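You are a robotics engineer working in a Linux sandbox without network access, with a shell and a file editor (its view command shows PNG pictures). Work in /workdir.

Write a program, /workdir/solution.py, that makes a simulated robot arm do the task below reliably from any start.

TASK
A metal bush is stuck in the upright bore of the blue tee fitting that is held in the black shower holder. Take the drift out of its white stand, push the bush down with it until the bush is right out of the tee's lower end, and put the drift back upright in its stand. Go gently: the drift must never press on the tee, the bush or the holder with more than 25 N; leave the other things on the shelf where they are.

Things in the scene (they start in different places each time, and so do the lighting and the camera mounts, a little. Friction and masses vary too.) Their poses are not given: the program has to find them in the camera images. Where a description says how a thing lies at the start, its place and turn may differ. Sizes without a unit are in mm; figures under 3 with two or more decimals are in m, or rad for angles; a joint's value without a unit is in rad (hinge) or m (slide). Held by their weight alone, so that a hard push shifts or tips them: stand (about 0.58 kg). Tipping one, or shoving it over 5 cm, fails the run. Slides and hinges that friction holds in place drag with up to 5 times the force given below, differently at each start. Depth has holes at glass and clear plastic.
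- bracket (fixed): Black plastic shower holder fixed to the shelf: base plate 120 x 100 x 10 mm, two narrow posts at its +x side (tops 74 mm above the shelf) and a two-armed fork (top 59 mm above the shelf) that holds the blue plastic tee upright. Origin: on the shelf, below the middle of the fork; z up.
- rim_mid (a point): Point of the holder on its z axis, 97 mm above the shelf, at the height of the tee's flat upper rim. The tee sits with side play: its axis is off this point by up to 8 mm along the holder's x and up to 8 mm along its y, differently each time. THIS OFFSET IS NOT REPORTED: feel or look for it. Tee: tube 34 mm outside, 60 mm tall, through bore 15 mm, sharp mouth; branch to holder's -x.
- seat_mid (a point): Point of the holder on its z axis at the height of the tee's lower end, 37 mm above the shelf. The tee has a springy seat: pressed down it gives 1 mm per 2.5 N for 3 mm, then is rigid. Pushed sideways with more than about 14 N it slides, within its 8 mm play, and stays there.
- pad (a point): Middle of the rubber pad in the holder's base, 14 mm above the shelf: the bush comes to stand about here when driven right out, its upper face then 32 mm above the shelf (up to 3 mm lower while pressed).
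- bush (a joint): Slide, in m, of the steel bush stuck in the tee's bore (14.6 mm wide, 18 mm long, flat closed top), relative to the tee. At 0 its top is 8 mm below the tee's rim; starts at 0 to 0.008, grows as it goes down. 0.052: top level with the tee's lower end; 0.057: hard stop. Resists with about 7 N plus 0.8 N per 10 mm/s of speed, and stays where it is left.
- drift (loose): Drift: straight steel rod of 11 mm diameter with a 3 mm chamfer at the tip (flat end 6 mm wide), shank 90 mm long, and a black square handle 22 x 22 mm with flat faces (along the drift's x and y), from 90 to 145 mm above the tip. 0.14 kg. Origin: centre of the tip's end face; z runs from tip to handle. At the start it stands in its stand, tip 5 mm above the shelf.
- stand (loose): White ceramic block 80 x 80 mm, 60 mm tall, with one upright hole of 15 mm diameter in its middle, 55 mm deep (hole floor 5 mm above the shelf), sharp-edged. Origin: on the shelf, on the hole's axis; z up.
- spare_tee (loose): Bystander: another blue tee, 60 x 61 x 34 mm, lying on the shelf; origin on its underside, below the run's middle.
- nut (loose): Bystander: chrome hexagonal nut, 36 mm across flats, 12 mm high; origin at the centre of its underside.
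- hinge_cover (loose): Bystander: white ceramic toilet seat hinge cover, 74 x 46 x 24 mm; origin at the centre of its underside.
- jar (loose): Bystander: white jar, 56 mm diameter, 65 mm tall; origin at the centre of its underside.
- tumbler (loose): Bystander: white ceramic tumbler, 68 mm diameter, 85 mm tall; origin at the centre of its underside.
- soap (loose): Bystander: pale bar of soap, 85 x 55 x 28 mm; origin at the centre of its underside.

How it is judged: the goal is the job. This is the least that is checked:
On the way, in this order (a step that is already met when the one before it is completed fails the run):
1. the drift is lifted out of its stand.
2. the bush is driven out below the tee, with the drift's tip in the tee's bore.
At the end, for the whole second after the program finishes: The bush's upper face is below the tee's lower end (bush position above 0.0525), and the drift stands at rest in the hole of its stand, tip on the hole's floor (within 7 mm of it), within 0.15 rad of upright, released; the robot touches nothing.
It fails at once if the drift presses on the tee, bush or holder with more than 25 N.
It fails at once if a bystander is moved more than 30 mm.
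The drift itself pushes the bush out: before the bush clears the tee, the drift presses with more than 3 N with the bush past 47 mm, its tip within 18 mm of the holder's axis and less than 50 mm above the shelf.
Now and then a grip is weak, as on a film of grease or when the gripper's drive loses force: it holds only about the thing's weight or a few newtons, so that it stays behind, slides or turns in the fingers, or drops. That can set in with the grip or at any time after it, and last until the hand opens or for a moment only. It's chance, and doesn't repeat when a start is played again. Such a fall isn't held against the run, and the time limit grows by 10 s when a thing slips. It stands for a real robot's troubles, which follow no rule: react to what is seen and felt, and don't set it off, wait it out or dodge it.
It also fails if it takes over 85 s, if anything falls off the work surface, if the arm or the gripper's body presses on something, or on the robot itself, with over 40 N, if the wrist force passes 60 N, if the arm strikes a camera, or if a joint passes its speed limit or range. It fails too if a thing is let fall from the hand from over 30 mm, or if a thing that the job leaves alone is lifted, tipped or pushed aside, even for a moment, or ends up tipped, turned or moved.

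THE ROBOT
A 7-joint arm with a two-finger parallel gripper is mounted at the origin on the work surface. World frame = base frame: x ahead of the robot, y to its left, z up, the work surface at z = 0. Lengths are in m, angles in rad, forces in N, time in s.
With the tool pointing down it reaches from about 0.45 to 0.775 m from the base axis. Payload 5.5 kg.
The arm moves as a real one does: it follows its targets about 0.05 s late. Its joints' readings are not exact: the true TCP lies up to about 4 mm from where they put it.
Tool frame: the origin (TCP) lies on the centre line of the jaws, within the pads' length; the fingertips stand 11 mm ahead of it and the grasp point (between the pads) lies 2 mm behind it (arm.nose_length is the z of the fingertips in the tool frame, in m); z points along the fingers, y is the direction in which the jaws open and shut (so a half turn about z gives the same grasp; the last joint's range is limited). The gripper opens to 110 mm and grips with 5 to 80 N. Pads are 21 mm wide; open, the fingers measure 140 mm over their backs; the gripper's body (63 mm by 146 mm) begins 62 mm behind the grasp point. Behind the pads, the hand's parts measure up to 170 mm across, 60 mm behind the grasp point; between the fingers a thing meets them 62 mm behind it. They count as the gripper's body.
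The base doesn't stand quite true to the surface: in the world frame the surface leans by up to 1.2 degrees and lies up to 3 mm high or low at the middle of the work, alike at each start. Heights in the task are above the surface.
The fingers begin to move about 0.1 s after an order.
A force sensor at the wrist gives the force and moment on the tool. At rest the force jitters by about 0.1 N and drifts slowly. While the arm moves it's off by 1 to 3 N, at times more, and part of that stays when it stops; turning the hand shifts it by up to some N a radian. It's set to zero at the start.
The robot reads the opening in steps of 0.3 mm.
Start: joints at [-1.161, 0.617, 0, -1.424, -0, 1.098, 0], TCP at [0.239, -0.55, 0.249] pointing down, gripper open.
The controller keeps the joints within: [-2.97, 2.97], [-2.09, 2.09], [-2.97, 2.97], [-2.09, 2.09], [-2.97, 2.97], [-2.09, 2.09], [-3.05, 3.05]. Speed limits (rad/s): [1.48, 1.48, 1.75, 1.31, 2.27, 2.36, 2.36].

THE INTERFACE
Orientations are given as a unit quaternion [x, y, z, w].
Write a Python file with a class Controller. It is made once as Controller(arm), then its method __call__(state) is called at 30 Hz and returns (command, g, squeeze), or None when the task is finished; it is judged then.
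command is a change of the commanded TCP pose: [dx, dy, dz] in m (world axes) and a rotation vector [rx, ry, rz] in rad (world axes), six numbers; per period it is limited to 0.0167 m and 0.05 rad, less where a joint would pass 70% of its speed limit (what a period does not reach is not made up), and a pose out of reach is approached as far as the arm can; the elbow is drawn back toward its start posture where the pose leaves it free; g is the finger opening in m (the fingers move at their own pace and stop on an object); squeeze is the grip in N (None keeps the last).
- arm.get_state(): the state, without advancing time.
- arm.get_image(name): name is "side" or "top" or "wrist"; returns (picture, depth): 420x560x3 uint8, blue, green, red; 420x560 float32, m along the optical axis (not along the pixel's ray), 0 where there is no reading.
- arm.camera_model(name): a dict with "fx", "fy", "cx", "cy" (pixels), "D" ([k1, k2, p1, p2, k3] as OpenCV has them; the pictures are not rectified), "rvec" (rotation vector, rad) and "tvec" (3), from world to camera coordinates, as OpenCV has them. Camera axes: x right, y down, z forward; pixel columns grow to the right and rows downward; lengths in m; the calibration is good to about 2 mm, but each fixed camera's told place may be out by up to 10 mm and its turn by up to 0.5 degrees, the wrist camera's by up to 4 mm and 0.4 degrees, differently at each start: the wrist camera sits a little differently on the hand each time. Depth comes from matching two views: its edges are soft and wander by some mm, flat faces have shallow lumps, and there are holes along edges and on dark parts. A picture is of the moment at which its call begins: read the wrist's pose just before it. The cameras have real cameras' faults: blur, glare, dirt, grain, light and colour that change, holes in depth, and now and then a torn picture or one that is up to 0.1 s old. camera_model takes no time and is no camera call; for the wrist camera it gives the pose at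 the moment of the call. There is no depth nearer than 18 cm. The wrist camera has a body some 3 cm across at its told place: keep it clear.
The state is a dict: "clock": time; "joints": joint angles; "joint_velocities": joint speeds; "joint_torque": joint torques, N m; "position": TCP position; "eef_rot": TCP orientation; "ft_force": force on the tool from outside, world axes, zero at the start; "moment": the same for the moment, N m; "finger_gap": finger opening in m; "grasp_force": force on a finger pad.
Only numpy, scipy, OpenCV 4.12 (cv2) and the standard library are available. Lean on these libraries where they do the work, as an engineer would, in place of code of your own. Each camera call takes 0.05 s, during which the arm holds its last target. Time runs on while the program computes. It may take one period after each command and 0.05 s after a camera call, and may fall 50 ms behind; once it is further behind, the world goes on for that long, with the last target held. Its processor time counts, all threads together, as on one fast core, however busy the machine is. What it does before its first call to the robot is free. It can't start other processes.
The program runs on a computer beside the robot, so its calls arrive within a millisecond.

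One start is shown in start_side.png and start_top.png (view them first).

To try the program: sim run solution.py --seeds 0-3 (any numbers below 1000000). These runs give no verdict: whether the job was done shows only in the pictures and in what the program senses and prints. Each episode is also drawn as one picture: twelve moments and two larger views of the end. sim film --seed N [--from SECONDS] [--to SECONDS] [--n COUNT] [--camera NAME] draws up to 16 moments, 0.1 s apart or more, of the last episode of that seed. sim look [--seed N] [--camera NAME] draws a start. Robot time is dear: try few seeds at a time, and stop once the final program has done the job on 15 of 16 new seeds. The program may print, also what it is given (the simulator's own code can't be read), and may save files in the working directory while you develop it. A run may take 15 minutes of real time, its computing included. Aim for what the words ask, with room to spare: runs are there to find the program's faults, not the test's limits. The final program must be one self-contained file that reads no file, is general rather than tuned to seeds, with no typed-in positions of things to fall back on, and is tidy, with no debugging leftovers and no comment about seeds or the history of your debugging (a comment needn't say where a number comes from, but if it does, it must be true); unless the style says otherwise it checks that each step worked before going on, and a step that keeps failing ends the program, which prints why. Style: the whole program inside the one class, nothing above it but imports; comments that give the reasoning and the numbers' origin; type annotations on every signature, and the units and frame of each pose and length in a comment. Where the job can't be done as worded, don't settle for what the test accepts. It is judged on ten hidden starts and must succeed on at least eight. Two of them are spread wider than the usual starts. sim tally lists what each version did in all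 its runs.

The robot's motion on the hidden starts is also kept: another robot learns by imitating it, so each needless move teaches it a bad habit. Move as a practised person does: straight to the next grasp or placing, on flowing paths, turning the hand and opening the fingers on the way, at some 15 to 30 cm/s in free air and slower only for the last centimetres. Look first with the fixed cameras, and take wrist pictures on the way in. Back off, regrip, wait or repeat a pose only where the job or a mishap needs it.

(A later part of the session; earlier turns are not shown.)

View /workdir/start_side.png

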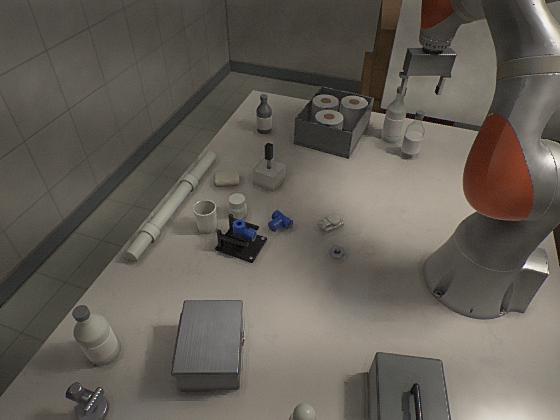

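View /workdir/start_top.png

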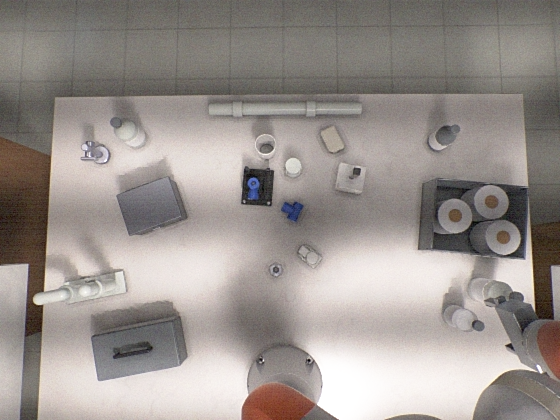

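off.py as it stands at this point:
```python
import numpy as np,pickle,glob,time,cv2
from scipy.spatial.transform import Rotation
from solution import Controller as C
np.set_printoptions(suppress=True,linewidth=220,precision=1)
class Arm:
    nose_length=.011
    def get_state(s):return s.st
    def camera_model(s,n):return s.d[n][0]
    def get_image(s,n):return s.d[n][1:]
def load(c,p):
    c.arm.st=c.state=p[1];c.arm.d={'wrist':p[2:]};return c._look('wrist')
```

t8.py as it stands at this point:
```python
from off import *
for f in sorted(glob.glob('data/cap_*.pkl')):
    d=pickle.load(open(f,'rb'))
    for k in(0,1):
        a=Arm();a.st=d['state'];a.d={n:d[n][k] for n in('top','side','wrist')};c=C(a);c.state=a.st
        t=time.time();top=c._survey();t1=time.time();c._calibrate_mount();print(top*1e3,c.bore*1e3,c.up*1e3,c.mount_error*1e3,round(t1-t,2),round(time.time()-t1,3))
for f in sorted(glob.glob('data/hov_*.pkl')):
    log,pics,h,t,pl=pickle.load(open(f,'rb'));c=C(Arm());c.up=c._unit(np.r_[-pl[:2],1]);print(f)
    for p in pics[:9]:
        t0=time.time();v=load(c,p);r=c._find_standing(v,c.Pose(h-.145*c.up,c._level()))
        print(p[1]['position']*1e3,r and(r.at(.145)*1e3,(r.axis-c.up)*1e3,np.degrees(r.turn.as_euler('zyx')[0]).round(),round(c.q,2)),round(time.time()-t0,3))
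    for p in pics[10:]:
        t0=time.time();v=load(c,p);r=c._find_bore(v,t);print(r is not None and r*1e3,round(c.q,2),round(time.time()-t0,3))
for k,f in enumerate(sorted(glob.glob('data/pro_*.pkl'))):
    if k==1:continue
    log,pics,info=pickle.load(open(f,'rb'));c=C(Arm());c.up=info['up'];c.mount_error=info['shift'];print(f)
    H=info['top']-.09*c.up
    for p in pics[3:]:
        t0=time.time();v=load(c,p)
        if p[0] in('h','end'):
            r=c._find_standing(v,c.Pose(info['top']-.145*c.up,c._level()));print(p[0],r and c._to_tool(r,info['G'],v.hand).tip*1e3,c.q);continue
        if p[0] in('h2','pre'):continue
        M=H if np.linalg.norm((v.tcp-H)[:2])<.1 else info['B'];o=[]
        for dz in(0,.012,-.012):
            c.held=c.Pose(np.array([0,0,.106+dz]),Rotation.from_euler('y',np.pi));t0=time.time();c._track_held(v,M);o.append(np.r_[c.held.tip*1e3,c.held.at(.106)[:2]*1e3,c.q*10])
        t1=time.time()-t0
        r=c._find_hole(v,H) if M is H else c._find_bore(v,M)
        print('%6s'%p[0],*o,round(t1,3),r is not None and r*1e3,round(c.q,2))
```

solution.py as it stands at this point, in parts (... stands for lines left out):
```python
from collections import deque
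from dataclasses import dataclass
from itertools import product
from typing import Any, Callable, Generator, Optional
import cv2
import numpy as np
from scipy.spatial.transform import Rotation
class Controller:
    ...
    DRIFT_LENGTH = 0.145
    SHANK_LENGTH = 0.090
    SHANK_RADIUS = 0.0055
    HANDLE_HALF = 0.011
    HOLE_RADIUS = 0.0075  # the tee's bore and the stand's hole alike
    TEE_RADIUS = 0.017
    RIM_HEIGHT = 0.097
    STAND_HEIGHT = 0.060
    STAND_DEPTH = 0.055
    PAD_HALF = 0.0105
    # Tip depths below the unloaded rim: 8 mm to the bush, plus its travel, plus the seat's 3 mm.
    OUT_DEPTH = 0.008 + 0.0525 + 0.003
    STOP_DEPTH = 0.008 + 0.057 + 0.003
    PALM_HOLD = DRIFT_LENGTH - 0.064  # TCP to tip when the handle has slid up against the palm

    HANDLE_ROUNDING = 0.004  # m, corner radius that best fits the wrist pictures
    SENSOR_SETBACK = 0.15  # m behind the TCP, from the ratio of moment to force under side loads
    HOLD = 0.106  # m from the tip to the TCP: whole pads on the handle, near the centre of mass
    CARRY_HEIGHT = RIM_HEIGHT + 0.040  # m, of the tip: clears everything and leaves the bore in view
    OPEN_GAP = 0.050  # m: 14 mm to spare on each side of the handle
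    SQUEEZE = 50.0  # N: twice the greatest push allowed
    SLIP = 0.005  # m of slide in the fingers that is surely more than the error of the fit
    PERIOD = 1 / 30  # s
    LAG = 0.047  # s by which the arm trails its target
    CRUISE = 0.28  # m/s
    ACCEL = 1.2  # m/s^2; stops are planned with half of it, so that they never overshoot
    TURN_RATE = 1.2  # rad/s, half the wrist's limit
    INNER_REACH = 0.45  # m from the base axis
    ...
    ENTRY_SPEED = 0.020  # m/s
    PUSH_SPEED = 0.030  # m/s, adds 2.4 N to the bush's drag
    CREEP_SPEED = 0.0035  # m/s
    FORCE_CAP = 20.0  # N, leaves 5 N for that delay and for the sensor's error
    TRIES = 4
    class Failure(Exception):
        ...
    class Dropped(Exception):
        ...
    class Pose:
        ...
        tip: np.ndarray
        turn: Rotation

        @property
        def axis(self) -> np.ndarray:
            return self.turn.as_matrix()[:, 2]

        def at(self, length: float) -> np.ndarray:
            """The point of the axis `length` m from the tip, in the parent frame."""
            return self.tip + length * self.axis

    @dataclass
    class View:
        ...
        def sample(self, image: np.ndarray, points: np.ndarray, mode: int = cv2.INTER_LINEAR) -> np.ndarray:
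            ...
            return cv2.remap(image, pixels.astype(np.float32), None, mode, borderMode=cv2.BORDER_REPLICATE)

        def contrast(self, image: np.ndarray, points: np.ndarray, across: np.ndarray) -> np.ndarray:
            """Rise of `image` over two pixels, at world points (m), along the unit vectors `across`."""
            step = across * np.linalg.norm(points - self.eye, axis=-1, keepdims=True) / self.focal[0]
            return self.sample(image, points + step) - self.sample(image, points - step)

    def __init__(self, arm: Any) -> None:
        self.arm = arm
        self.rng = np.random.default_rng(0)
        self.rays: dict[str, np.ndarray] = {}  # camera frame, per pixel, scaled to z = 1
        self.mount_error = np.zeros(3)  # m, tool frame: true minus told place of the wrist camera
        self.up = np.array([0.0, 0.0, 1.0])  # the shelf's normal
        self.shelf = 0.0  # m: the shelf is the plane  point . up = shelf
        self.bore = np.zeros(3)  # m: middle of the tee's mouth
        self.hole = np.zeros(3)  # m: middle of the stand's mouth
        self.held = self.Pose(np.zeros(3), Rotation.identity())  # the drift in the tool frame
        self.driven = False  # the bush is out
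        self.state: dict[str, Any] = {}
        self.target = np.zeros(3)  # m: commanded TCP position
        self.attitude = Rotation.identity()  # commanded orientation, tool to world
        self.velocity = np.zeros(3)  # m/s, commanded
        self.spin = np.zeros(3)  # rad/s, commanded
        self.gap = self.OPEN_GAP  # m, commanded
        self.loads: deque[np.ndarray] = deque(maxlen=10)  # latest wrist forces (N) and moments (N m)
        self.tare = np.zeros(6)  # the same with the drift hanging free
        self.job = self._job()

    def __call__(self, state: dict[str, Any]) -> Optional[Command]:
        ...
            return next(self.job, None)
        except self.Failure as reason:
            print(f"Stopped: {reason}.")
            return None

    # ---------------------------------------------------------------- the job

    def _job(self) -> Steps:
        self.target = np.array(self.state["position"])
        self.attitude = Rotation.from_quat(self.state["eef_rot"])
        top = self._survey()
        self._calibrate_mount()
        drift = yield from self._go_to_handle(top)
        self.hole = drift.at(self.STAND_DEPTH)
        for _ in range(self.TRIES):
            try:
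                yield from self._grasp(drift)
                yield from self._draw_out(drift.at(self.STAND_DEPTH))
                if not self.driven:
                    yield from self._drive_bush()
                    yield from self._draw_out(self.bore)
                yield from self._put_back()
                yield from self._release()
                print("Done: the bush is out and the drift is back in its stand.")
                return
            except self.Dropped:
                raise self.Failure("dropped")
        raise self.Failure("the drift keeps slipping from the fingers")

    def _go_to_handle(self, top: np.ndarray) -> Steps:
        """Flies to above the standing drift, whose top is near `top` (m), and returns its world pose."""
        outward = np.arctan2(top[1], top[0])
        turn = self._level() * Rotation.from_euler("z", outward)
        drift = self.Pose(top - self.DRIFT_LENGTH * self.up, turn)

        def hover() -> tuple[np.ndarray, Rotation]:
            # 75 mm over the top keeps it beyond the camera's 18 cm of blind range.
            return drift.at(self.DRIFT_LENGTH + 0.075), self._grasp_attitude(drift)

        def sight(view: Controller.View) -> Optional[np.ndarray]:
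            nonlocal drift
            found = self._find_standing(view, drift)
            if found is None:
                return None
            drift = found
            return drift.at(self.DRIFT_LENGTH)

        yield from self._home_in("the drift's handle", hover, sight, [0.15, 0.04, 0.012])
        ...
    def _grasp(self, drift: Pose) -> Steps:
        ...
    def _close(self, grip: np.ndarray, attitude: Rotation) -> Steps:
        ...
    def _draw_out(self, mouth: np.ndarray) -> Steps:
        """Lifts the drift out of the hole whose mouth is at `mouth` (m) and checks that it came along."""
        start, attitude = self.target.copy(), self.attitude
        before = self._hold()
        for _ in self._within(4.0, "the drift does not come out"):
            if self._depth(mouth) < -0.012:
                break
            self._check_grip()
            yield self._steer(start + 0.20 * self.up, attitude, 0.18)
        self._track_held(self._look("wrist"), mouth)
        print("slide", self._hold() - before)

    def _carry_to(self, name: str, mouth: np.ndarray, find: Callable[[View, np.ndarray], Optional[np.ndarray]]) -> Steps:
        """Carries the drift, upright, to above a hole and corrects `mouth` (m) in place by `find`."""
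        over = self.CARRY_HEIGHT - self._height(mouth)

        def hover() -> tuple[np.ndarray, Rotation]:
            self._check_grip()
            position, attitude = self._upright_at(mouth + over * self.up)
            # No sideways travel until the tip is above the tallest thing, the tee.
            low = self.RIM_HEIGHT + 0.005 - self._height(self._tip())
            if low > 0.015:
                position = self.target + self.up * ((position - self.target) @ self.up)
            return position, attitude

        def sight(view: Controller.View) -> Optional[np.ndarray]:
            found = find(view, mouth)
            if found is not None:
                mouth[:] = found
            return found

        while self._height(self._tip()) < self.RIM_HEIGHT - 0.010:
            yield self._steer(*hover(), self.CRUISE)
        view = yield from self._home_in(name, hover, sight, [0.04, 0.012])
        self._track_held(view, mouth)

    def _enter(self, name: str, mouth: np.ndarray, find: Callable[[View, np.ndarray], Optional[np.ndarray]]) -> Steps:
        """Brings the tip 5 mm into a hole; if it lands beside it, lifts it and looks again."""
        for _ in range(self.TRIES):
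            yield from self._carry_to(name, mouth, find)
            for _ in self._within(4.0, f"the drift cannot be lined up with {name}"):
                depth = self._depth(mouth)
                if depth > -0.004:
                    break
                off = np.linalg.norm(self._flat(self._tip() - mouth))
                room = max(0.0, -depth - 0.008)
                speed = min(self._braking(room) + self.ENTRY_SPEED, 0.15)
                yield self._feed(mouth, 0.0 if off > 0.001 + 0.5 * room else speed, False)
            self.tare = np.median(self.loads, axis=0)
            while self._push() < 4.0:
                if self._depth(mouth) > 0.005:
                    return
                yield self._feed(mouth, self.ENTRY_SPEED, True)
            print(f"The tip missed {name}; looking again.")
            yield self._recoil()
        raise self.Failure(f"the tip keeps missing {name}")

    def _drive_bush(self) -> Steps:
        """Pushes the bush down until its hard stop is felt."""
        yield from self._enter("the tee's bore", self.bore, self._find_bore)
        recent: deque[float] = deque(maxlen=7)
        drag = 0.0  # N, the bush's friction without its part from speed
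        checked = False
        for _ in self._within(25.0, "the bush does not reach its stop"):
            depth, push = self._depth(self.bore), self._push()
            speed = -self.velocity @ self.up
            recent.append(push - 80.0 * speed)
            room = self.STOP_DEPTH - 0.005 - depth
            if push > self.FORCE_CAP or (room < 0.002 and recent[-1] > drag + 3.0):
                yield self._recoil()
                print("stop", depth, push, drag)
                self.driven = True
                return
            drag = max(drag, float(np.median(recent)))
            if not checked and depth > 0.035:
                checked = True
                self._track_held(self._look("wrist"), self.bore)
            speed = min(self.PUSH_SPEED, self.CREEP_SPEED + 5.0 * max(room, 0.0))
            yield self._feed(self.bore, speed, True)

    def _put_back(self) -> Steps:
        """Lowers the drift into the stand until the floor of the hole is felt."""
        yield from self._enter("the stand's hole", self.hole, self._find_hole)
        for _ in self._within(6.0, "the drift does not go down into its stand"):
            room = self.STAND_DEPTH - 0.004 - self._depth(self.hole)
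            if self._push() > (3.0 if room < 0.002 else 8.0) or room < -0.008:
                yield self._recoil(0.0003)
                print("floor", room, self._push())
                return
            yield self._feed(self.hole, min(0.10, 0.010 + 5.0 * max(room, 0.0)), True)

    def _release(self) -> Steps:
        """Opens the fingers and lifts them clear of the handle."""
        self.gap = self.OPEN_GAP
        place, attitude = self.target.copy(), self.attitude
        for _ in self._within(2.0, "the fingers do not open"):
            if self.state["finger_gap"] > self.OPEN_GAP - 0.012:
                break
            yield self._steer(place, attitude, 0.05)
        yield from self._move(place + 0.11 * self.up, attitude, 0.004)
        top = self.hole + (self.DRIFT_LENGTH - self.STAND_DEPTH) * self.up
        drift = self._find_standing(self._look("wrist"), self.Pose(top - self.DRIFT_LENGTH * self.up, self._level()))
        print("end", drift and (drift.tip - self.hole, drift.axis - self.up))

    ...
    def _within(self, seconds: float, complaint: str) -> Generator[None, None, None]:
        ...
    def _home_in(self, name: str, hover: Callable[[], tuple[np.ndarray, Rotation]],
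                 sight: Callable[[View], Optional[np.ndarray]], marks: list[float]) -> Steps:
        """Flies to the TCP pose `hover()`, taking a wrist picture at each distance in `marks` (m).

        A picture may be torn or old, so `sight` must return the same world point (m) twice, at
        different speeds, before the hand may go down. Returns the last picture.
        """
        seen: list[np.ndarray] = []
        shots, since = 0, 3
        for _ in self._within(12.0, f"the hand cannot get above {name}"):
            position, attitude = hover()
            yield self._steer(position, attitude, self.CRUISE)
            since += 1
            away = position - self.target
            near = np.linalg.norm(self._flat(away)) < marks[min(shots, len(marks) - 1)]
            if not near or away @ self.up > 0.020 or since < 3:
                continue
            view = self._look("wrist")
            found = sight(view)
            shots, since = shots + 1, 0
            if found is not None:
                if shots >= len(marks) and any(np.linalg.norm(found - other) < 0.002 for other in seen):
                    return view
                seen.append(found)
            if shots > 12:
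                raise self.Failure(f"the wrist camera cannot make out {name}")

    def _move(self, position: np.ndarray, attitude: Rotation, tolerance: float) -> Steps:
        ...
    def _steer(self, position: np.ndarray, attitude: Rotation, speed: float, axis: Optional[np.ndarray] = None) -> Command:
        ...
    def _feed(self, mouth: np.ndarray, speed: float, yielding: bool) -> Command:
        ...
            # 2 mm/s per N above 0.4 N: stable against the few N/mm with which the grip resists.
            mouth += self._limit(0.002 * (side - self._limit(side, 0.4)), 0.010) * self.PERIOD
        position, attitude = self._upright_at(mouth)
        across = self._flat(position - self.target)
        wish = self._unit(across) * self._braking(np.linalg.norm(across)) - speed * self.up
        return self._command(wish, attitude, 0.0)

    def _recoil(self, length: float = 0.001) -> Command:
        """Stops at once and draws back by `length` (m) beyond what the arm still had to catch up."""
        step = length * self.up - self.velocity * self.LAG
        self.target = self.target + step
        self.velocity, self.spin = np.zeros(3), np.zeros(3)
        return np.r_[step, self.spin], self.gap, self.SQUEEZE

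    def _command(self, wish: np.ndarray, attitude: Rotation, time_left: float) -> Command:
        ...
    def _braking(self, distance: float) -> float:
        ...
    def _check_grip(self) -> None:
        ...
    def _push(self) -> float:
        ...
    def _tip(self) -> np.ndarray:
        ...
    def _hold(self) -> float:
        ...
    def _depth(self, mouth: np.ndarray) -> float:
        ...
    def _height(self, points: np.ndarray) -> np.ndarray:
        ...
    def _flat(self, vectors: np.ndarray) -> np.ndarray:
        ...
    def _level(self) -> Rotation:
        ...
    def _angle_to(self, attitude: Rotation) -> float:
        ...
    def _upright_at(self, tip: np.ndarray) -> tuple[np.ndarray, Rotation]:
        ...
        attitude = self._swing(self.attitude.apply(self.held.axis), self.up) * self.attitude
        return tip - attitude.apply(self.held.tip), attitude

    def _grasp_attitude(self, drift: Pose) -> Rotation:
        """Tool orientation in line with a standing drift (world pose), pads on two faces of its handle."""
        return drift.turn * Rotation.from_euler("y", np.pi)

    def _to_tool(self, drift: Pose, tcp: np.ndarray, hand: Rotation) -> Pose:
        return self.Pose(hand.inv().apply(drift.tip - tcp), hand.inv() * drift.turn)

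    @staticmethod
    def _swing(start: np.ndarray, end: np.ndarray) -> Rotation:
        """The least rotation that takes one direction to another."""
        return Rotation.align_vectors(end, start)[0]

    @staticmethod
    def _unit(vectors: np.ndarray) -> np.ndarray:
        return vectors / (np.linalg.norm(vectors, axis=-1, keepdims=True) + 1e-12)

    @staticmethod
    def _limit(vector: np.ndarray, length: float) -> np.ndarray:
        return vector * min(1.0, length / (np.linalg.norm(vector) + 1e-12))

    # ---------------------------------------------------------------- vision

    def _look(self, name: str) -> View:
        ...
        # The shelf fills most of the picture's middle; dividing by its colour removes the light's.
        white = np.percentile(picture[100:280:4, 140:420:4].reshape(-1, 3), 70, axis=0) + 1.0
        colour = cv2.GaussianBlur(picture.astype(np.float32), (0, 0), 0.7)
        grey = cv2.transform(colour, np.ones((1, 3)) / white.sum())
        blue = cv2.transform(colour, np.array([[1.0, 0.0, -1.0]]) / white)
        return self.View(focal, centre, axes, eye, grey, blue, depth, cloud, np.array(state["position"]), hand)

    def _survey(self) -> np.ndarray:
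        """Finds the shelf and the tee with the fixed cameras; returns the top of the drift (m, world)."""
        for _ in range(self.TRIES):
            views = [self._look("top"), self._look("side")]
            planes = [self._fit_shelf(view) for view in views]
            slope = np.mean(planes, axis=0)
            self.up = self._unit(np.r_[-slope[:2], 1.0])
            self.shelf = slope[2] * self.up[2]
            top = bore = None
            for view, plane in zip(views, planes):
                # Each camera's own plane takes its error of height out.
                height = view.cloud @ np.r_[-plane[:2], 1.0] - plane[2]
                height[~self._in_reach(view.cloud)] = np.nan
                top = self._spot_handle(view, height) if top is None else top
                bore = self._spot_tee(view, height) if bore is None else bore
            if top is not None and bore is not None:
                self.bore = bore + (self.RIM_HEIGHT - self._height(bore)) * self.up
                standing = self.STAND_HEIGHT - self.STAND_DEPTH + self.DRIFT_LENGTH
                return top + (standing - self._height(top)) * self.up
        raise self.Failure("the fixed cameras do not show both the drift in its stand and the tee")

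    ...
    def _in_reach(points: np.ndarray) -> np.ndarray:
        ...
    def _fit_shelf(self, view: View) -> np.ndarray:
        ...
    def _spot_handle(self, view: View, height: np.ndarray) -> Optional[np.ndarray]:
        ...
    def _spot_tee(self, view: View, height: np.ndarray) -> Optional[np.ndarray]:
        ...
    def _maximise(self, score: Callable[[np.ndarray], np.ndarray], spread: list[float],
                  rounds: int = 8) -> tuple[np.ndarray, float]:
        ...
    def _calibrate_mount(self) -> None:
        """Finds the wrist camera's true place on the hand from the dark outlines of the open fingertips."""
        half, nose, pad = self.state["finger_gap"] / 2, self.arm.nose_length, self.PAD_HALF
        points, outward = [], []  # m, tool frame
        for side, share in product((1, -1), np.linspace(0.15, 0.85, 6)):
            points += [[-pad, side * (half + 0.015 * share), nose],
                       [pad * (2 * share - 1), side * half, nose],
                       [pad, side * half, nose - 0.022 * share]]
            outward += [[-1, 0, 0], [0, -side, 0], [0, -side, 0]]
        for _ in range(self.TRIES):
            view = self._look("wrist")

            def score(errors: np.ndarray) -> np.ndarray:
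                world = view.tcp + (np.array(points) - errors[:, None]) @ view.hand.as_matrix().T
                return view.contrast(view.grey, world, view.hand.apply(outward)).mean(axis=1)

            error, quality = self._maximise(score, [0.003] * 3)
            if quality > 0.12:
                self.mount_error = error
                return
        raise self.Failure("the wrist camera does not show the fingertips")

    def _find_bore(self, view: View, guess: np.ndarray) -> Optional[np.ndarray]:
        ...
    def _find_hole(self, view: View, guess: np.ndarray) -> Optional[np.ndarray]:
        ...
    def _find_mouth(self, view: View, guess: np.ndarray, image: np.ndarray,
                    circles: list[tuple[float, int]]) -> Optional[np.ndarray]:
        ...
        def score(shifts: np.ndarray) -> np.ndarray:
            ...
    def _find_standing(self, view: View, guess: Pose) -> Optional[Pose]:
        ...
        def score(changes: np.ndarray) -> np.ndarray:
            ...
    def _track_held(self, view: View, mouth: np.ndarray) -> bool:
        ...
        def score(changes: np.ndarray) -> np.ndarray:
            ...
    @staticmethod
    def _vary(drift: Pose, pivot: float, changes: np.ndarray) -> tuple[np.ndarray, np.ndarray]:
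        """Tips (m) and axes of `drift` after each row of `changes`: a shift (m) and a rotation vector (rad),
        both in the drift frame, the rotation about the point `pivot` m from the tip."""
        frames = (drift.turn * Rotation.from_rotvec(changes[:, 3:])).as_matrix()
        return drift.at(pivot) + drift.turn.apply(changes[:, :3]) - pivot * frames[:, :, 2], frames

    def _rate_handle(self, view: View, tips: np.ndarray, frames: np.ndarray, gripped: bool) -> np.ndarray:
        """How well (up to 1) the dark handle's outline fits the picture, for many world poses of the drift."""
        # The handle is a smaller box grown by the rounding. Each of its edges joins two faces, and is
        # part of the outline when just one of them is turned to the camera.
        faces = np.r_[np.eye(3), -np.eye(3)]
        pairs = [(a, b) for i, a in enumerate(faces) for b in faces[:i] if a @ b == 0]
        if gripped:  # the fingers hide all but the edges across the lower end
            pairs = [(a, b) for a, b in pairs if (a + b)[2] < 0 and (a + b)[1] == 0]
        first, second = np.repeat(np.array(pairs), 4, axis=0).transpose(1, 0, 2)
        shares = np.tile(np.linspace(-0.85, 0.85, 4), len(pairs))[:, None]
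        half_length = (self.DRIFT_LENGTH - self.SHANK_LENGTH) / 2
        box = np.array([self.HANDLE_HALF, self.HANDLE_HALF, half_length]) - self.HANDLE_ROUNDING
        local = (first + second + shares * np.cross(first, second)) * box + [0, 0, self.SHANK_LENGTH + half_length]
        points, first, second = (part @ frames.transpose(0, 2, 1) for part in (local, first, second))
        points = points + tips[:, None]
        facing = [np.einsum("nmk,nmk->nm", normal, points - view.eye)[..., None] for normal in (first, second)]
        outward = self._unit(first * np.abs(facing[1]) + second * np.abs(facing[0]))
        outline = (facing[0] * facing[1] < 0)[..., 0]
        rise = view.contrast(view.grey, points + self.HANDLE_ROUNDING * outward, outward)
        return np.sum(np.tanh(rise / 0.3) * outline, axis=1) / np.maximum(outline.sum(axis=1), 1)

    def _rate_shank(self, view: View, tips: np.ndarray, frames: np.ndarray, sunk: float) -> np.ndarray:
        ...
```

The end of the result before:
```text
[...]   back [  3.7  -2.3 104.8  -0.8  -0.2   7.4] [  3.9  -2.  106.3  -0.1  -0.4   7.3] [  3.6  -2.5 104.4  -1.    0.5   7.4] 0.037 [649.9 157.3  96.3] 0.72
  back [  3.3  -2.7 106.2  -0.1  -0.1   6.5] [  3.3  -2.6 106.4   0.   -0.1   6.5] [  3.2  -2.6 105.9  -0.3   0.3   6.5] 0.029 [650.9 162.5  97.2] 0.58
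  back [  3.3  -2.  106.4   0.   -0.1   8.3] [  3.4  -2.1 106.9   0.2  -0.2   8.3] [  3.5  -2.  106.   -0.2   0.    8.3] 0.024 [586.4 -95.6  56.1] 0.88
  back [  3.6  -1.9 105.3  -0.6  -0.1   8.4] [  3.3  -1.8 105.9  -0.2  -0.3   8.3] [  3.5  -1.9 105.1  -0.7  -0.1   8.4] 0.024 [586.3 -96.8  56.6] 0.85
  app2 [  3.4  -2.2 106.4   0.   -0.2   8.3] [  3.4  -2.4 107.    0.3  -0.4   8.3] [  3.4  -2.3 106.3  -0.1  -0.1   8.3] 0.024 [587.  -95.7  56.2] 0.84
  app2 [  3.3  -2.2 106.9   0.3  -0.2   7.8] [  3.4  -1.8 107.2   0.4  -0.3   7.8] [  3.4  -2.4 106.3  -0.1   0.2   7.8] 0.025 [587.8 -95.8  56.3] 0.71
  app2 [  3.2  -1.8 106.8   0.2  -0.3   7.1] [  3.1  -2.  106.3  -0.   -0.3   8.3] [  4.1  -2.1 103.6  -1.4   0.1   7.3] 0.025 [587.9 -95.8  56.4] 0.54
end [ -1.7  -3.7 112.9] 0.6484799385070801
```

```bash
cd /workdir; cat > ed.py <<'E'
import re
def sub(s,name,new):
    """replace method `name` (with decorator-less def) by text"""
    m=re.search(r'^    def %s\(.*?(?=^    (?:def |@|# -----)|\Z)'%name,s,re.S|re.M)
    assert m,name
    return s[:m.start()]+(new.strip('\n')+'\n\n' if new else '')+s[m.end():]
def rep(s,a,b):
    assert s.count(a)==1,(s.count(a),a)
    return s.replace(a,b)
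E
cat > e1.py <<'E'
from ed import *
s=open('solution.py').read()
s=sub(s,'_job','''
    def _job(self) -> Steps:
        self.target = np.array(self.state["position"])
        self.attitude = Rotation.from_quat(self.state["eef_rot"])
        self._survey()
        self._calibrate_mount()
        seat = self.hole  # mouth of the hole in which the drift stands
        for _ in range(2 * self.TRIES):
            try:
                yield from self._take(seat)
                if not (yield from self._draw_out(seat)):
                    continue
                if not self.driven:
                    seat = self.bore
                    if not ((yield from self._drive_bush()) and (yield from self._draw_out(seat))):
                        continue
                seat = self.hole
                yield from self._enter("the stand's hole", seat, self._find_hole)
                yield from self._set_down(seat, 0.10)
                if (yield from self._stands_in(seat)):
                    print("Done: the bush is out and the drift is back in its stand.")
                    return
                raise self.Dropped
            except self.Dropped:
                print("The drift is not in the fingers; looking for it.")
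                seat = yield from self._recover(seat)
        raise self.Failure("the drift keeps slipping from the fingers")

    def _recover(self, seat: np.ndarray) -> Steps:
        self.gap = self.OPEN_GAP
        yield from self._move(self.target + 0.03 * self.up, self.attitude, 0.003)
        self._look("wrist"), self._look("top"), self._look("side")
        if (yield from self._stands_in(seat)):
            return seat
        raise self.Failure("dropped")
''')
s=sub(s,'_go_to_handle','''
    def _take(self, seat: np.ndarray) -> Steps:
        """Flies to the drift that stands in the hole at `seat` (m), looking on the way in, and grips it."""
        self.gap = self.OPEN_GAP
        drift = self._standing_in(seat)

        def hover() -> tuple[np.ndarray, Rotation]:
            # 75 mm over the top keeps it beyond the camera's 18 cm of blind range.
            return drift.at(self.DRIFT_LENGTH) + 0.075 * self.up, self._grasp_attitude(drift)

        def sight(view: Controller.View) -> Optional[np.ndarray]:
            nonlocal drift
            found = self._find_standing(view, drift, seat)
            if found is None:
                return None
            drift = found
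            return drift.at(self.DRIFT_LENGTH)

        yield from self._home_in("the drift's handle", hover, sight, [0.15, 0.04, 0.012])
        grip, attitude = drift.at(self.HOLD), self._grasp_attitude(drift)
        for _ in self._within(5.0, "the hand cannot reach the handle"):
            offset = self.target - grip
            if np.linalg.norm(offset) < 0.004:  # the rest is covered before the fingers arrive
                break
            # The fingertips stay above the handle until they are sure to pass it.
            miss = np.linalg.norm(np.cross(offset, drift.axis)) + 0.03 * self._angle_to(attitude)
            yield self._steer(grip + (0.060 if miss > 0.010 else 0.0) * drift.axis, attitude, 0.20, drift.axis)
        yield from self._close(grip, attitude)
        self.held = self._to_tool(drift, grip, attitude)
''')
s=sub(s,'_grasp','')
s=sub(s,'_draw_out','''
    def _draw_out(self, seat: np.ndarray) -> Steps:
        """Lifts the drift out of the hole at `seat` (m). Returns False if it slid and had to be set down again."""
        above, attitude, hold = self.target + 0.20 * self.up, self.attitude, self._hold()
        self.tare = np.median(self.loads, axis=0) if seat is self.hole else self.tare
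        for _ in self._within(4.0, "the drift does not come out"):
            if self._depth(seat) < -0.010:
                break
            self._check_grip()
            yield self._steer(above, attitude, 0.18)
        self._track_held(self._look("wrist"), seat)
        if abs(self._hold() - hold) < self.SLIP:
            return True
        print("The drift slid in the fingers; setting it down for a new grip.")
        for _ in range(self.loads.maxlen):
            yield self._feed(seat, 0.0, False)
        self.tare = np.median(self.loads, axis=0)
        yield from self._set_down(seat, self.PUSH_SPEED)
        return False
''')
s=sub(s,'_carry_to','''
    def _carry_to(self, name: str, mouth: np.ndarray, find: Finder) -> Steps:
        """Carries the drift, upright, to above a hole and corrects `mouth` (m) in place by `find`."""

        def hover() -> tuple[np.ndarray, Rotation]:
            self._check_grip()
            tip = self._tip()
            # No sideways travel before the tip is about to rise past the tallest thing, the tee.
            spot = mouth if self._height(tip) > self.RIM_HEIGHT - 0.010 else tip
            return self._upright_at(spot + (self.CARRY_HEIGHT - self._height(spot)) * self.up)

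        def sight(view: Controller.View) -> Optional[np.ndarray]:
            self._track_held(view, mouth)
            found = find(view, mouth)
            if found is not None:
                mouth[:] = found
            return found

        yield from self._home_in(name, hover, sight, [0.04, 0.012])
''')
s=rep(s,"find: Callable[[View, np.ndarray], Optional[np.ndarray]]) -> Steps:\n        \"\"\"Brings","find: Finder) -> Steps:\n        \"\"\"Brings")
s=rep(s,"    def __init__(self, arm","    # (picture, guess of a hole's mouth in m) -> the mouth, or None\n    Finder = Callable[[View, np.ndarray], Optional[np.ndarray]]\n\n    def __init__(self, arm")
s=sub(s,'_drive_bush','''
    def _drive_bush(self) -> Steps:
        """Pushes the bush down to its hard stop. Returns False if the drift slid and was let go there."""
        yield from self._enter("the tee's bore", self.bore, self._find_bore)
        recent: deque[float] = deque(maxlen=7)
        drag = 0.0  # N: the bush's friction, without its 80 N per m/s
        checked, jams = False, 0
        for _ in self._within(30.0, "the bush does not reach its stop"):
            depth, push = self._depth(self.bore), self._push()
            recent.append(push + 80.0 * self.velocity @ self.up)
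            room = self.STOP_DEPTH - 0.005 - depth  # m left at full speed; 5 mm covers the errors of sight
            if push > self.FORCE_CAP or (room < 0.002 and recent[-1] > drag + 3.0):
                yield self._recoil(0.001)
                if depth > self.OUT_DEPTH:
                    break
                jams += 1
                if jams == self.TRIES:
                    raise self.Failure("the bush does not give way to the force allowed")
            drag = max(drag, float(np.median(recent)))
            if not checked and depth > 0.022:  # the tip is on the bush now and cannot slide any lower
                checked = True
                self._track_held(self._look("wrist"), self.bore)
            fastest = np.clip((self.FORCE_CAP - 3.0 - drag) / 80.0, self.CREEP_SPEED, self.PUSH_SPEED / (1 + jams))
            yield self._feed(self.bore, min(fastest, self.CREEP_SPEED + 5.0 * max(room, 0.0)), True)
        self.driven = True
        # The stop's depth is known, so any more travel than that was the handle sliding in the fingers.
        slide = depth - self.STOP_DEPTH
        if abs(slide) < self.SLIP and abs(self._hold() - self.HOLD) < self.SLIP:
            return True
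        print("The drift slid in the fingers; letting go for a new grip.")
        for _ in range(6):  # lets the seat spring back
            yield self._feed(self.bore, -0.015, True)
        yield from self._let_go()
        return False
''')
s=sub(s,'_put_back','''
    def _set_down(self, seat: np.ndarray, speed: float) -> Steps:
        """Lowers the drift at up to `speed` (m/s) until the floor of the hole at `seat` (m) is felt; lets go."""
        for _ in self._within(10.0, "the drift does not go down into the hole"):
            depth = self._depth(seat)
            room = self._floor(seat) - 0.003 - depth
            if self._push() > (3.0 if room < 0.003 or speed <= self.PUSH_SPEED else 8.0) or room < -0.008:
                break
            fastest = speed if depth > 0.004 else self.ENTRY_SPEED
            yield self._feed(seat, min(fastest, 0.010 + 6.0 * max(room, 0.0)), True)
        yield self._recoil(0.0)
        yield from self._let_go()

    def _let_go(self) -> Steps:
        """Opens the fingers and lifts them clear of the handle."""
        self.gap = self.OPEN_GAP
        place, attitude = self.target.copy(), self.attitude
        for _ in self._within(2.0, "the fingers do not open"):
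            if self.state["finger_gap"] > self.OPEN_GAP - 0.012:
                break
            yield self._steer(place, attitude, 0.05)
        for _ in self._within(3.0, "the hand cannot leave the handle"):
            if (self.target - place) @ self.up > 0.075:
                return
            yield self._steer(place + 0.115 * self.up, attitude, 0.22)

    def _stands_in(self, seat: np.ndarray) -> Steps:
        """Rises to look at the hole at `seat` (m); returns whether the drift stands on its floor."""
        expected = self._standing_in(seat)
        top = expected.at(self.DRIFT_LENGTH)
        yield from self._move(top + 0.075 * self.up, self.attitude, 0.006)
        for _ in range(self.TRIES):
            drift = self._find_standing(self._look("wrist"), expected, seat)
            if drift is not None and abs((drift.tip - expected.tip) @ self.up) < 0.006:
                return True
            yield self._steer(top + 0.075 * self.up, self.attitude, 0.05)
        return False
''')
s=sub(s,'_release','')
s=rep(s,"yield self._recoil()\n        raise","yield self._recoil(0.001)\n        raise")
s=rep(s,"length: float = 0.001)","length: float)")
s=rep(s,"go down. Returns the last picture.","go down.")
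s=rep(s,"                    return view\n","                    return\n")
s=rep(s,'''            view = self._look("wrist")
            found = sight(view)
''','''            found = sight(self._look("wrist"))
''')
s=rep(s,'''    def _to_tool(''','''    def _floor(self, seat: np.ndarray) -> float:
        """Depth (m) at which the tip rests in the hole at `seat` (m, world), in the tee with the bush unloaded."""
        if seat is self.hole:
            return self.STAND_DEPTH
        return self.STOP_DEPTH - 0.003 if self.driven else 0.012

    def _standing_in(self, seat: np.ndarray) -> Pose:
        """World pose of an upright drift in the hole at `seat` (m), turned for the hand's middle posture."""
        outward = np.arctan2(seat[1], seat[0])
        return self.Pose(seat - self._floor(seat) * self.up, self._level() * Rotation.from_euler("z", outward))

    def _to_tool(''')
s=rep(s,'''    def _survey(self) -> np.ndarray:
        """Finds the shelf and the tee with the fixed cameras; returns the top of the drift (m, world)."""''','''    def _survey(self) -> None:
        """Finds the shelf, the stand and the tee, to a centimetre or two, with the fixed cameras."""''')
s=rep(s,'''                standing = self.STAND_HEIGHT - self.STAND_DEPTH + self.DRIFT_LENGTH
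                return top + (standing - self._height(top)) * self.up
''','''                self.hole = top + (self.STAND_HEIGHT - self._height(top)) * self.up
                return
''')
s=sub(s,'_find_standing','''
    def _find_stand(self, view: View) -> None:
        """Corrects the stand's mouth from the outline of its top, while the drift hides the hole itself."""
        offsets = view.cloud - self.hole.astype(np.float32)
        rise = offsets @ self.up.astype(np.float32)
        near = (np.hypot(offsets[..., 0], offsets[..., 1]) < 0.035) & (np.abs(rise) < 0.020)
        if near.sum() < 100:
            return
        level = np.median(rise[near])
        deck = cv2.morphologyEx((np.abs(rise - level) < 0.003).astype(np.uint8), cv2.MORPH_OPEN, np.ones((3, 3)))
        labels = cv2.connectedComponents(deck)[1]
        label = np.bincount(labels[near], minlength=2)[1:].argmax() + 1
        plane = self._level().as_matrix()[:, :2]
        points = (offsets[labels == label] @ plane).astype(np.float32)
        middle, sides, _ = cv2.minAreaRect(points) if len(points) else ((0, 0), (0, 0), 0)
        self.sides = sides
        if np.all(np.abs(np.array(sides) - self.STAND_WIDTH) < 0.005):
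            self.hole += plane @ middle + level * self.up

    def _find_standing(self, view: View, guess: Pose, seat: np.ndarray) -> Optional[Pose]:
        """World pose of the drift in the hole at `seat` (m), near the world pose `guess` and turned like it."""
        if seat is self.hole:
            self._find_stand(view)
        offsets = view.cloud[::2, ::2].reshape(-1, 3) - guess.at(self.DRIFT_LENGTH)
        offsets = offsets[np.abs(offsets @ self.up) < 0.025]
        offsets = offsets[np.linalg.norm(offsets, axis=1) < 0.075]
        if len(offsets) < 20:
            return None
        rise = offsets @ self.up
        face = offsets[rise > np.percentile(rise, 80) - 0.003]
        top = guess.at(self.DRIFT_LENGTH) + self._flat(face.mean(axis=0)) + np.median(face @ self.up) * self.up
        # A leaning drift touches the wall at its tip and at the mouth, so it crosses the axis midway.
        sunk = self.DRIFT_LENGTH - np.linalg.norm(top - seat)
        axis = self._unit(top - seat + sunk / 2 * self.up)
        drift = self.Pose(top - self.DRIFT_LENGTH * axis, self._swing(guess.axis, axis) * guess.turn)
        # The square repeats every quarter turn: scan that first, then refine.
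        steps = (-0.002, 0.0, 0.002)
        grid = np.array(list(product(steps, steps, [0], [0], [0], np.linspace(-0.72, 0.72, 12))))

        def rate(tips: np.ndarray, frames: np.ndarray) -> np.ndarray:
            return self._rate_handle(view, tips, frames, False)

        drift, quality = self._fit(rate, drift, self.DRIFT_LENGTH, grid, [0.001, 0.001, 0.0, 0.006, 0.006, 0.12])
        self.q = quality
        return drift if quality > 0.3 else None
''')
s=sub(s,'_track_held','''
    def _track_held(self, view: View, mouth: np.ndarray) -> None:
        """Updates the drift's pose in the fingers; what has gone into the hole at `mouth` (m) is hidden."""
        drift = self.Pose(view.tcp + view.hand.apply(self.held.tip), view.hand * self.held.turn)
        hold = self._hold()
        sunk = max(0.0, (mouth - drift.tip) @ self.up + 0.005)
        # Between flat pads it can only slide, from the palm to the fingertips, and swing.
        slides = hold - np.arange(self.PALM_HOLD, self.DRIFT_LENGTH + 0.005, 0.0015)
        swings = np.linspace(-0.03, 0.03, 3) if sunk else np.linspace(-0.15, 0.15, 13)
        grid = np.array(list(product([0], [0], slides, [0], swings, [0])))

        def rate(tips: np.ndarray, frames: np.ndarray) -> np.ndarray:
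            return (self._rate_handle(view, tips, frames, True) + 2 * self._rate_shank(view, tips, frames, sunk)) / 3

        drift, quality = self._fit(rate, drift, hold, grid, [0.0004, 0.0003, 0.0015, 0.015, 0.012, 0.0])
        self.q = quality
        if quality > 0.45:
            self.held = self._to_tool(drift, view.tcp, view.hand)

    def _fit(self, rate: Callable[[np.ndarray, np.ndarray], np.ndarray], drift: Pose, pivot: float,
             grid: np.ndarray, spread: list[float]) -> tuple[Pose, float]:
        """The pose near `drift` (world) that `rate` likes best: scans `grid`, then refines within `spread`.

        Both are a shift (m) and a rotation vector (rad) in the drift frame, about the point `pivot` m from the tip.
        """

        def vary(changes: np.ndarray) -> tuple[np.ndarray, np.ndarray]:
            frames = (drift.turn * Rotation.from_rotvec(changes[:, 3:])).as_matrix()
            return drift.at(pivot) + drift.turn.apply(changes[:, :3]) - pivot * frames[:, :, 2], frames

        start = grid[rate(*vary(grid)).argmax()]
        change, quality = self._maximise(lambda changes: rate(*vary(start + changes)), spread, 6)
        tips, frames = vary((start + change)[None])
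        return self.Pose(tips[0], Rotation.from_matrix(frames[0])), quality
''')
i=s.index("    @staticmethod\n    def _vary");j=s.index("    def _rate_handle");s=s[:i]+s[j:]
s=rep(s,"    STAND_DEPTH = 0.055\n","    STAND_DEPTH = 0.055\n    STAND_WIDTH = 0.080\n")
open('solution.py','w').write(s)
E
python3 e1.py
cat > t8.py <<'E'
from off import *
for f in sorted(glob.glob('data/hov_*.pkl')):
    log,pics,h,t,pl=pickle.load(open(f,'rb'));c=C(Arm());c.up=c._unit(np.r_[-pl[:2],1]);print(f)
    for p in pics[2:9]:
        c.hole=h-.09*c.up
        t0=time.time();v=load(c,p);r=c._find_standing(v,c.Pose(h-.145*c.up,c._level()),c.hole)
        print(p[1]['position']*1e3,c.hole*1e3,np.array(c.sides)*1e3,r and(r.at(.145)*1e3,(r.axis-c.up)*1e3,np.degrees(r.turn.as_euler('zyx')[0]).round(),round(c.q,2)),round(time.time()-t0,3))
for k,f in enumerate(sorted(glob.glob('data/pro_*.pkl'))):
    if k==1:continue
    log,pics,info=pickle.load(open(f,'rb'));c=C(Arm());c.up=info['up'];c.mount_error=info['shift'];print(f)
    H=info['top']-.09*c.up
    for p in pics[3:]:
        t0=time.time();v=load(c,p)
        if p[0] in('h','end'):
            c.hole=H.copy();r=c._find_standing(v,c.Pose(info['top']-.145*c.up,c._level()),c.hole);print(p[0],c.hole*1e3,r and c._to_tool(r,info['G'],v.hand).tip*1e3,c.q);continue
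        if p[0] in('h2','pre'):continue
        M=H if np.linalg.norm((v.tcp-H)[:2])<.1 else info['B'];o=[]
        for dz in(0,.012):
            c.held=c.Pose(np.array([0,0,.106+dz]),Rotation.from_euler('y',np.pi));t0=time.time();c._track_held(v,M);o.append(np.r_[c.held.tip*1e3,c.held.at(.106)[:2]*1e3,c.q*10])
        print('%6s'%p[0],*o,round(time.time()-t0,3))
E
OMP_NUM_THREADS=1 python3 t8.py
```

```text
data/hov_1799214720398295483.pkl
[ 513.6 -200.4  257.5] [585.5 -97.7  57.3] [81.6 79.7] (array([588.9, -94.4, 147.3]), array([23.3, 29.3, -0.5]), np.float64(9.0), 0.49) 0.075
[ 549.6 -154.4  258.6] [584.6 -97.6  57.2] [80.8 78.9] (array([588.3, -94.6, 147.2]), array([27.4, 30.6, -0.6]), np.float64(14.0), 0.69) 0.047
[ 576.1 -120.6  259.5] [584.5 -97.7  57.1] [79.2 79.4] (array([587.6, -95. , 147. ]), array([24.3, 36.8, -0.6]), np.float64(10.0), 0.63) 0.038
[ 590.1 -102.7  259.9] [584.3 -98.2  57. ] [78.5 80. ] (array([588.2, -95.2, 147. ]), array([27. , 38.4, -0.7]), np.float64(13.0), 0.69) 0.039
[ 591.6 -100.9  260. ] [584.2 -98.5  57.1] [80.2 80. ] (array([588.1, -95.2, 147.1]), array([22.3, 36.8, -0.5]), np.float64(14.0), 0.71) 0.038
[ 591.6 -100.9  260. ] [584.7 -98.7  57. ] [79.4 79.8] (array([588. , -95.1, 147.1]), array([19.6, 42. , -0.6]), np.float64(14.0), 0.71) 0.039
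[ 591.6 -100.9  220. ] [584.9 -98.4  57.2] [79.2 79.5] (array([588.2, -95.5, 147.2]), array([25.4, 35.6, -0.6]), np.float64(12.0), 0.7) 0.041
data/hov_1799214720445368565.pkl
[ 513.1 -265.8  257.5] [ 578.4 -180.6   53.8] [80.2 77.2] (array([ 584.1, -185.8,  143.9]), array([ 43.2, -40.9,  -2.8]), np.float64(-33.0), 0.75) 0.073
[ 549.1 -228.5  258.6] [ 578.2 -180.7   54. ] [79.7 79.2] (array([ 583.7, -186.3,  143.8]), array([ 47.4, -35.3,  -2.7]), np.float64(-32.0), 0.77) 0.04
[ 575.6 -201.   259.5] [ 577.5 -180.6   54.2] [80.1 78. ] (array([ 586. , -184. ,  143.9]), array([ 51.2, -32.9,  -2.8]), np.float64(-31.0), 0.84) 0.041
[ 589.6 -186.4  259.9] [ 577.2 -180.9   54.3] [79.8 79.2] (array([ 583.1, -187.1,  143.9]), array([ 50.7, -27.4,  -2.5]), np.float64(-31.0), 0.79) 0.048
[ 591. -185.  260.] [ 577.6 -181.    54.3] [79.3 79.4] (array([ 582.8, -187. ,  144.1]), array([ 50.7, -23. ,  -2.3]), np.float64(-32.0), 0.81) 0.044
[ 591. -185.  260.] [ 576.6 -180.7   54.3] [80.4 81. ] (array([ 583.1, -187.1,  143.9]), array([ 60.7, -26.9,  -3.1]), np.float64(-32.0), 0.8) 0.045
[ 591. -185.  220.] [ 577.5 -181.    54.4] [80.3 81.4] (array([ 583.4, -187.2,  144.2]), array([ 53.5, -26.1,  -2.6]), np.float64(-31.0), 0.76) 0.041
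data/hov_1799214721564378655.pkl
[405.8 113.8 263.5] [437.2 306.1  63.6] [78.6 81.6] (array([438.5, 305.9, 153.4]), array([11. , -5.9, -0.3]), np.float64(-4.0), 0.79) 0.056
[426.1 201.7 264.6] [436.5 305.6  63.6] [79.3 80.9] (array([437.6, 300. , 153.7]), array([  1. , -33.1,  -1.4]), np.float64(-1.0), 0.62) 0.036
[441.  266.4 265.5] [436.7 304.2  63.8] [79.9 80.4] (array([437.3, 297.3, 153.9]), array([ 18.4, -35.4,  -1.8]), np.float64(-2.0), 0.63) 0.038
[448.8 300.7 265.9] [436.6 303.8  64.1] [79.6 80.2] (array([437.2, 296.7, 154.2]), array([  3.3, -27.8,  -1.1]), np.float64(-3.0), 0.65) 0.039
[449.7 304.2 266. ] [436.5 304.4  64.2] [80.3 79.6] (array([437.2, 296.7, 154.1]), array([  4.9, -31. ,  -1.3]), np.float64(-4.0), 0.64) 0.038
[449.7 304.2 266. ] [436.8 304.2  64.2] [79.8 79.2] (array([437.2, 296.8, 154.1]), array([  2.7, -27. ,  -1. ]), np.float64(-4.0), 0.64) 0.037
[449.7 304.2 226. ] [436.6 304.   64.4] [80.8 80.4] (array([437.6, 297. , 154.3]), array([  4.2, -28.6,  -1.1]), np.float64(-3.0), 0.68) 0.036
data/pro_1799214960401690908.pkl
h [ 580.7 -181.1   55.9] [  7.9   1.3 105.6] 0.7642310460408529
closed [ -3.9   0.5 120.5  -0.8  -0.2   6.2] [ -4.    2.5 131.4  -0.5   0.4   5.3] 0.017
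  lift [  4.9   0.1 106.1   0.3   0.    7.5] [  5.3   0.4 108.1   1.2  -0.    7.9] 0.019
  lift [  5.8   0.4 105.5  -0.   -0.2   7.3] [  5.4   0.2 106.7   0.6   0.    8.5] 0.017
  lift [  6.2   0.4 105.8   0.1  -0.2   8.4] [  6.3   0.5 106.3   0.3  -0.    8.4] 0.026
  lift [  6.1   0.5 105.6  -0.    0.    8.3] [  6.3   0.5 106.3   0.3   0.    8.3] 0.022
 carry [  6.    0.4 104.9  -0.3  -0.    8.3] [  6.2   0.6 106.    0.2   0.1   8.1] 0.027
 carry [  6.1   0.2 105.7   0.1  -0.1   6.7] [  6.3   0.2 106.5   0.5   0.    6.6] 0.022
 carry [  6.    0.2 104.1  -0.2  -0.1   6.1] [  6.3   0.1 106.4   0.5  -0.    6. ] 0.02
 carry [  6.1   0.6 105.6   0.    0.    6.9] [  6.4   0.6 106.5   0.4   0.1   6.9] 0.018
     t [  5.7   0.6 105.5  -0.   -0.    7.2] [  5.6   1.  106.3   0.4   0.    7.3] 0.02
   app [  6.    0.6 105.1  -0.2   0.1   7. ] [  6.2   0.7 105.9   0.2   0.1   6.9] 0.021
   app [  6.3  -0.6 104.6  -0.1   0.    5.8] [  5.7   0.8 106.2   0.5   0.1   5.8] 0.022
   app [  6.1  -0.2 105.5  -0.1   0.1   5.7] [  5.5  -1.  107.1   0.7  -0.    5.6] 0.015
  push [  6.4  -1.6 105.9   0.1  -0.    5.4] [  5.7  -1.2 106.8   0.7  -0.1   5.5] 0.016
 push2 [  6.9  -1.6 106.    0.3   0.    5.5] [  5.8  -0.7 107.3   0.9  -0.    5.4] 0.016
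   out [  6.4  -1.7 105.   -0.3   0.1   6.3] [  6.4  -1.8 106.6   0.4  -0.1   6.1] 0.02
  back [  5.7  -0.6 104.4   0.    0.    5.6] [  5.8  -0.6 104.7   0.3  -0.    5.5] 0.023
  back [  6.3   0.1 105.3  -0.2  -0.1   6. ] [  6.3   0.  106.4   0.4  -0.1   6. ] 0.021
  back [  6.   -0.6 105.5  -0.1   0.1   8.1] [  6.4  -0.2 106.4   0.4  -0.    8.1] 0.022
  back [  6.1  -0.1 105.4  -0.1  -0.    8.3] [  6.3  -0.1 106.2   0.3  -0.    8.3] 0.022
  app2 [  6.1  -0.1 105.5  -0.1   0.    8.2] [  6.3  -0.1 106.4   0.3   0.    8.2] 0.022
  app2 [  6.2  -0.4 105.8   0.    0.1   8. ] [  6.3  -0.4 106.3   0.3  -0.    7.9] 0.021
  app2 [  6.4   0.  105.7   0.   -0.    7.4] [  6.1  -0.  107.4   0.8  -0.    8.4] 0.017
end [ 582.3 -181.8   56. ] [  1.8  -0.7 105.8] 0.8211700916290283
data/pro_1799214967516563995.pkl
h [587.3 -97.8  56.3] [  2.2  -4.5 105.8] 0.6963551839192709
closed [  3.3  -1.5 122.5  -0.4  -0.1   5. ] [  3.4  -2.3 131.6   0.3  -0.4   7. ] 0.016
  lift [  3.6  -2.9 106.2  -0.1  -0.2   7.8] [  3.1  -3.2 108.    0.6  -0.5   7.6] 0.016
  lift [  4.   -3.  105.3  -0.5  -0.3   7.1] [  3.3  -2.8 106.5   0.1  -0.5   8.3] 0.016
  lift [  3.8  -2.9 106.5  -0.   -0.2   8.4] [  3.6  -2.9 106.6   0.1  -0.4   8.4] 0.022
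  lift [  3.9  -3.1 106.4  -0.1  -0.1   8.5] [  4.1  -3.1 107.2   0.3  -0.4   8.5] 0.021
 carry [  3.9  -2.9 106.7   0.1  -0.2   8.5] [  4.1  -3.  107.3   0.4  -0.4   8.5] 0.022
 carry [  4.2  -3.1 106.1  -0.2  -0.1   7.2] [  4.4  -3.2 106.7   0.1  -0.4   7.1] 0.02
 carry [  4.1  -2.6 105.6  -0.4  -0.2   8.5] [  4.2  -2.9 107.1   0.3  -0.4   8.2] 0.022
 carry [  4.2  -2.  106.2  -0.1  -0.3   7.5] [  3.6  -2.9 107.4   0.4  -0.4   7.3] 0.025
     t [  3.9  -3.2 106.4  -0.   -0.2   7.5] [  4.1  -3.1 107.6   0.4  -0.4   7.5] 0.022
   app [  3.9  -2.8 106.3  -0.1  -0.3   7.7] [  4.1  -2.8 106.9   0.2  -0.4   7.7] 0.022
   app [  3.8  -3.3 106.3  -0.1  -0.1   7. ] [  3.9  -3.4 106.7   0.1  -0.5   7. ] 0.026
   app [  4.   -2.3 106.5  -0.   -0.3   6.4] [  3.8  -3.3 106.6   0.1  -0.4   7. ] 0.014
  push [  0.   0. 106.   0.   0.   4.] [  1.3   3.8 140.1   0.4   0.7   5.5] 0.017
 push2 [  0.    0.  106.    0.    0.    4.3] [  0.   0. 118.   0.   0.   4.] 0.018
   out [  3.   -1.8 106.   -0.2  -0.2   6.9] [  3.1  -1.9 106.4   0.   -0.4   7. ] 0.025
  back [  3.8  -2.3 106.1  -0.2  -0.2   7.2] [  3.9  -2.  106.7   0.2  -0.3   7.2] 0.025
  back [  3.3  -2.6 106.2  -0.1  -0.2   6.5] [  3.3  -2.6 106.8   0.2  -0.3   6.5] 0.024
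  back [  3.3  -2.  106.1  -0.1  -0.1   8.3] [  3.4  -1.8 106.9   0.3  -0.2   8.3] 0.024
  back [  3.3  -1.9 105.8  -0.3  -0.2   8.3] [  3.1  -2.1 106.4   0.   -0.3   8.3] 0.025
  app2 [  3.5  -2.3 106.5   0.   -0.1   8.3] [  3.4  -2.2 106.8   0.2  -0.3   8.3] 0.024
  app2 [  3.4  -2.  106.6   0.1  -0.1   7.8] [  3.4  -1.9 107.    0.3  -0.3   7.8] 0.024
  app2 [  3.2  -1.9 106.7   0.1  -0.1   7.1] [  3.1  -1.9 106.4   0.1  -0.3   8.3] 0.018
end [587.6 -96.2  56.3] [  4.9  -3.4 112.5] 0.6094082593917847
```

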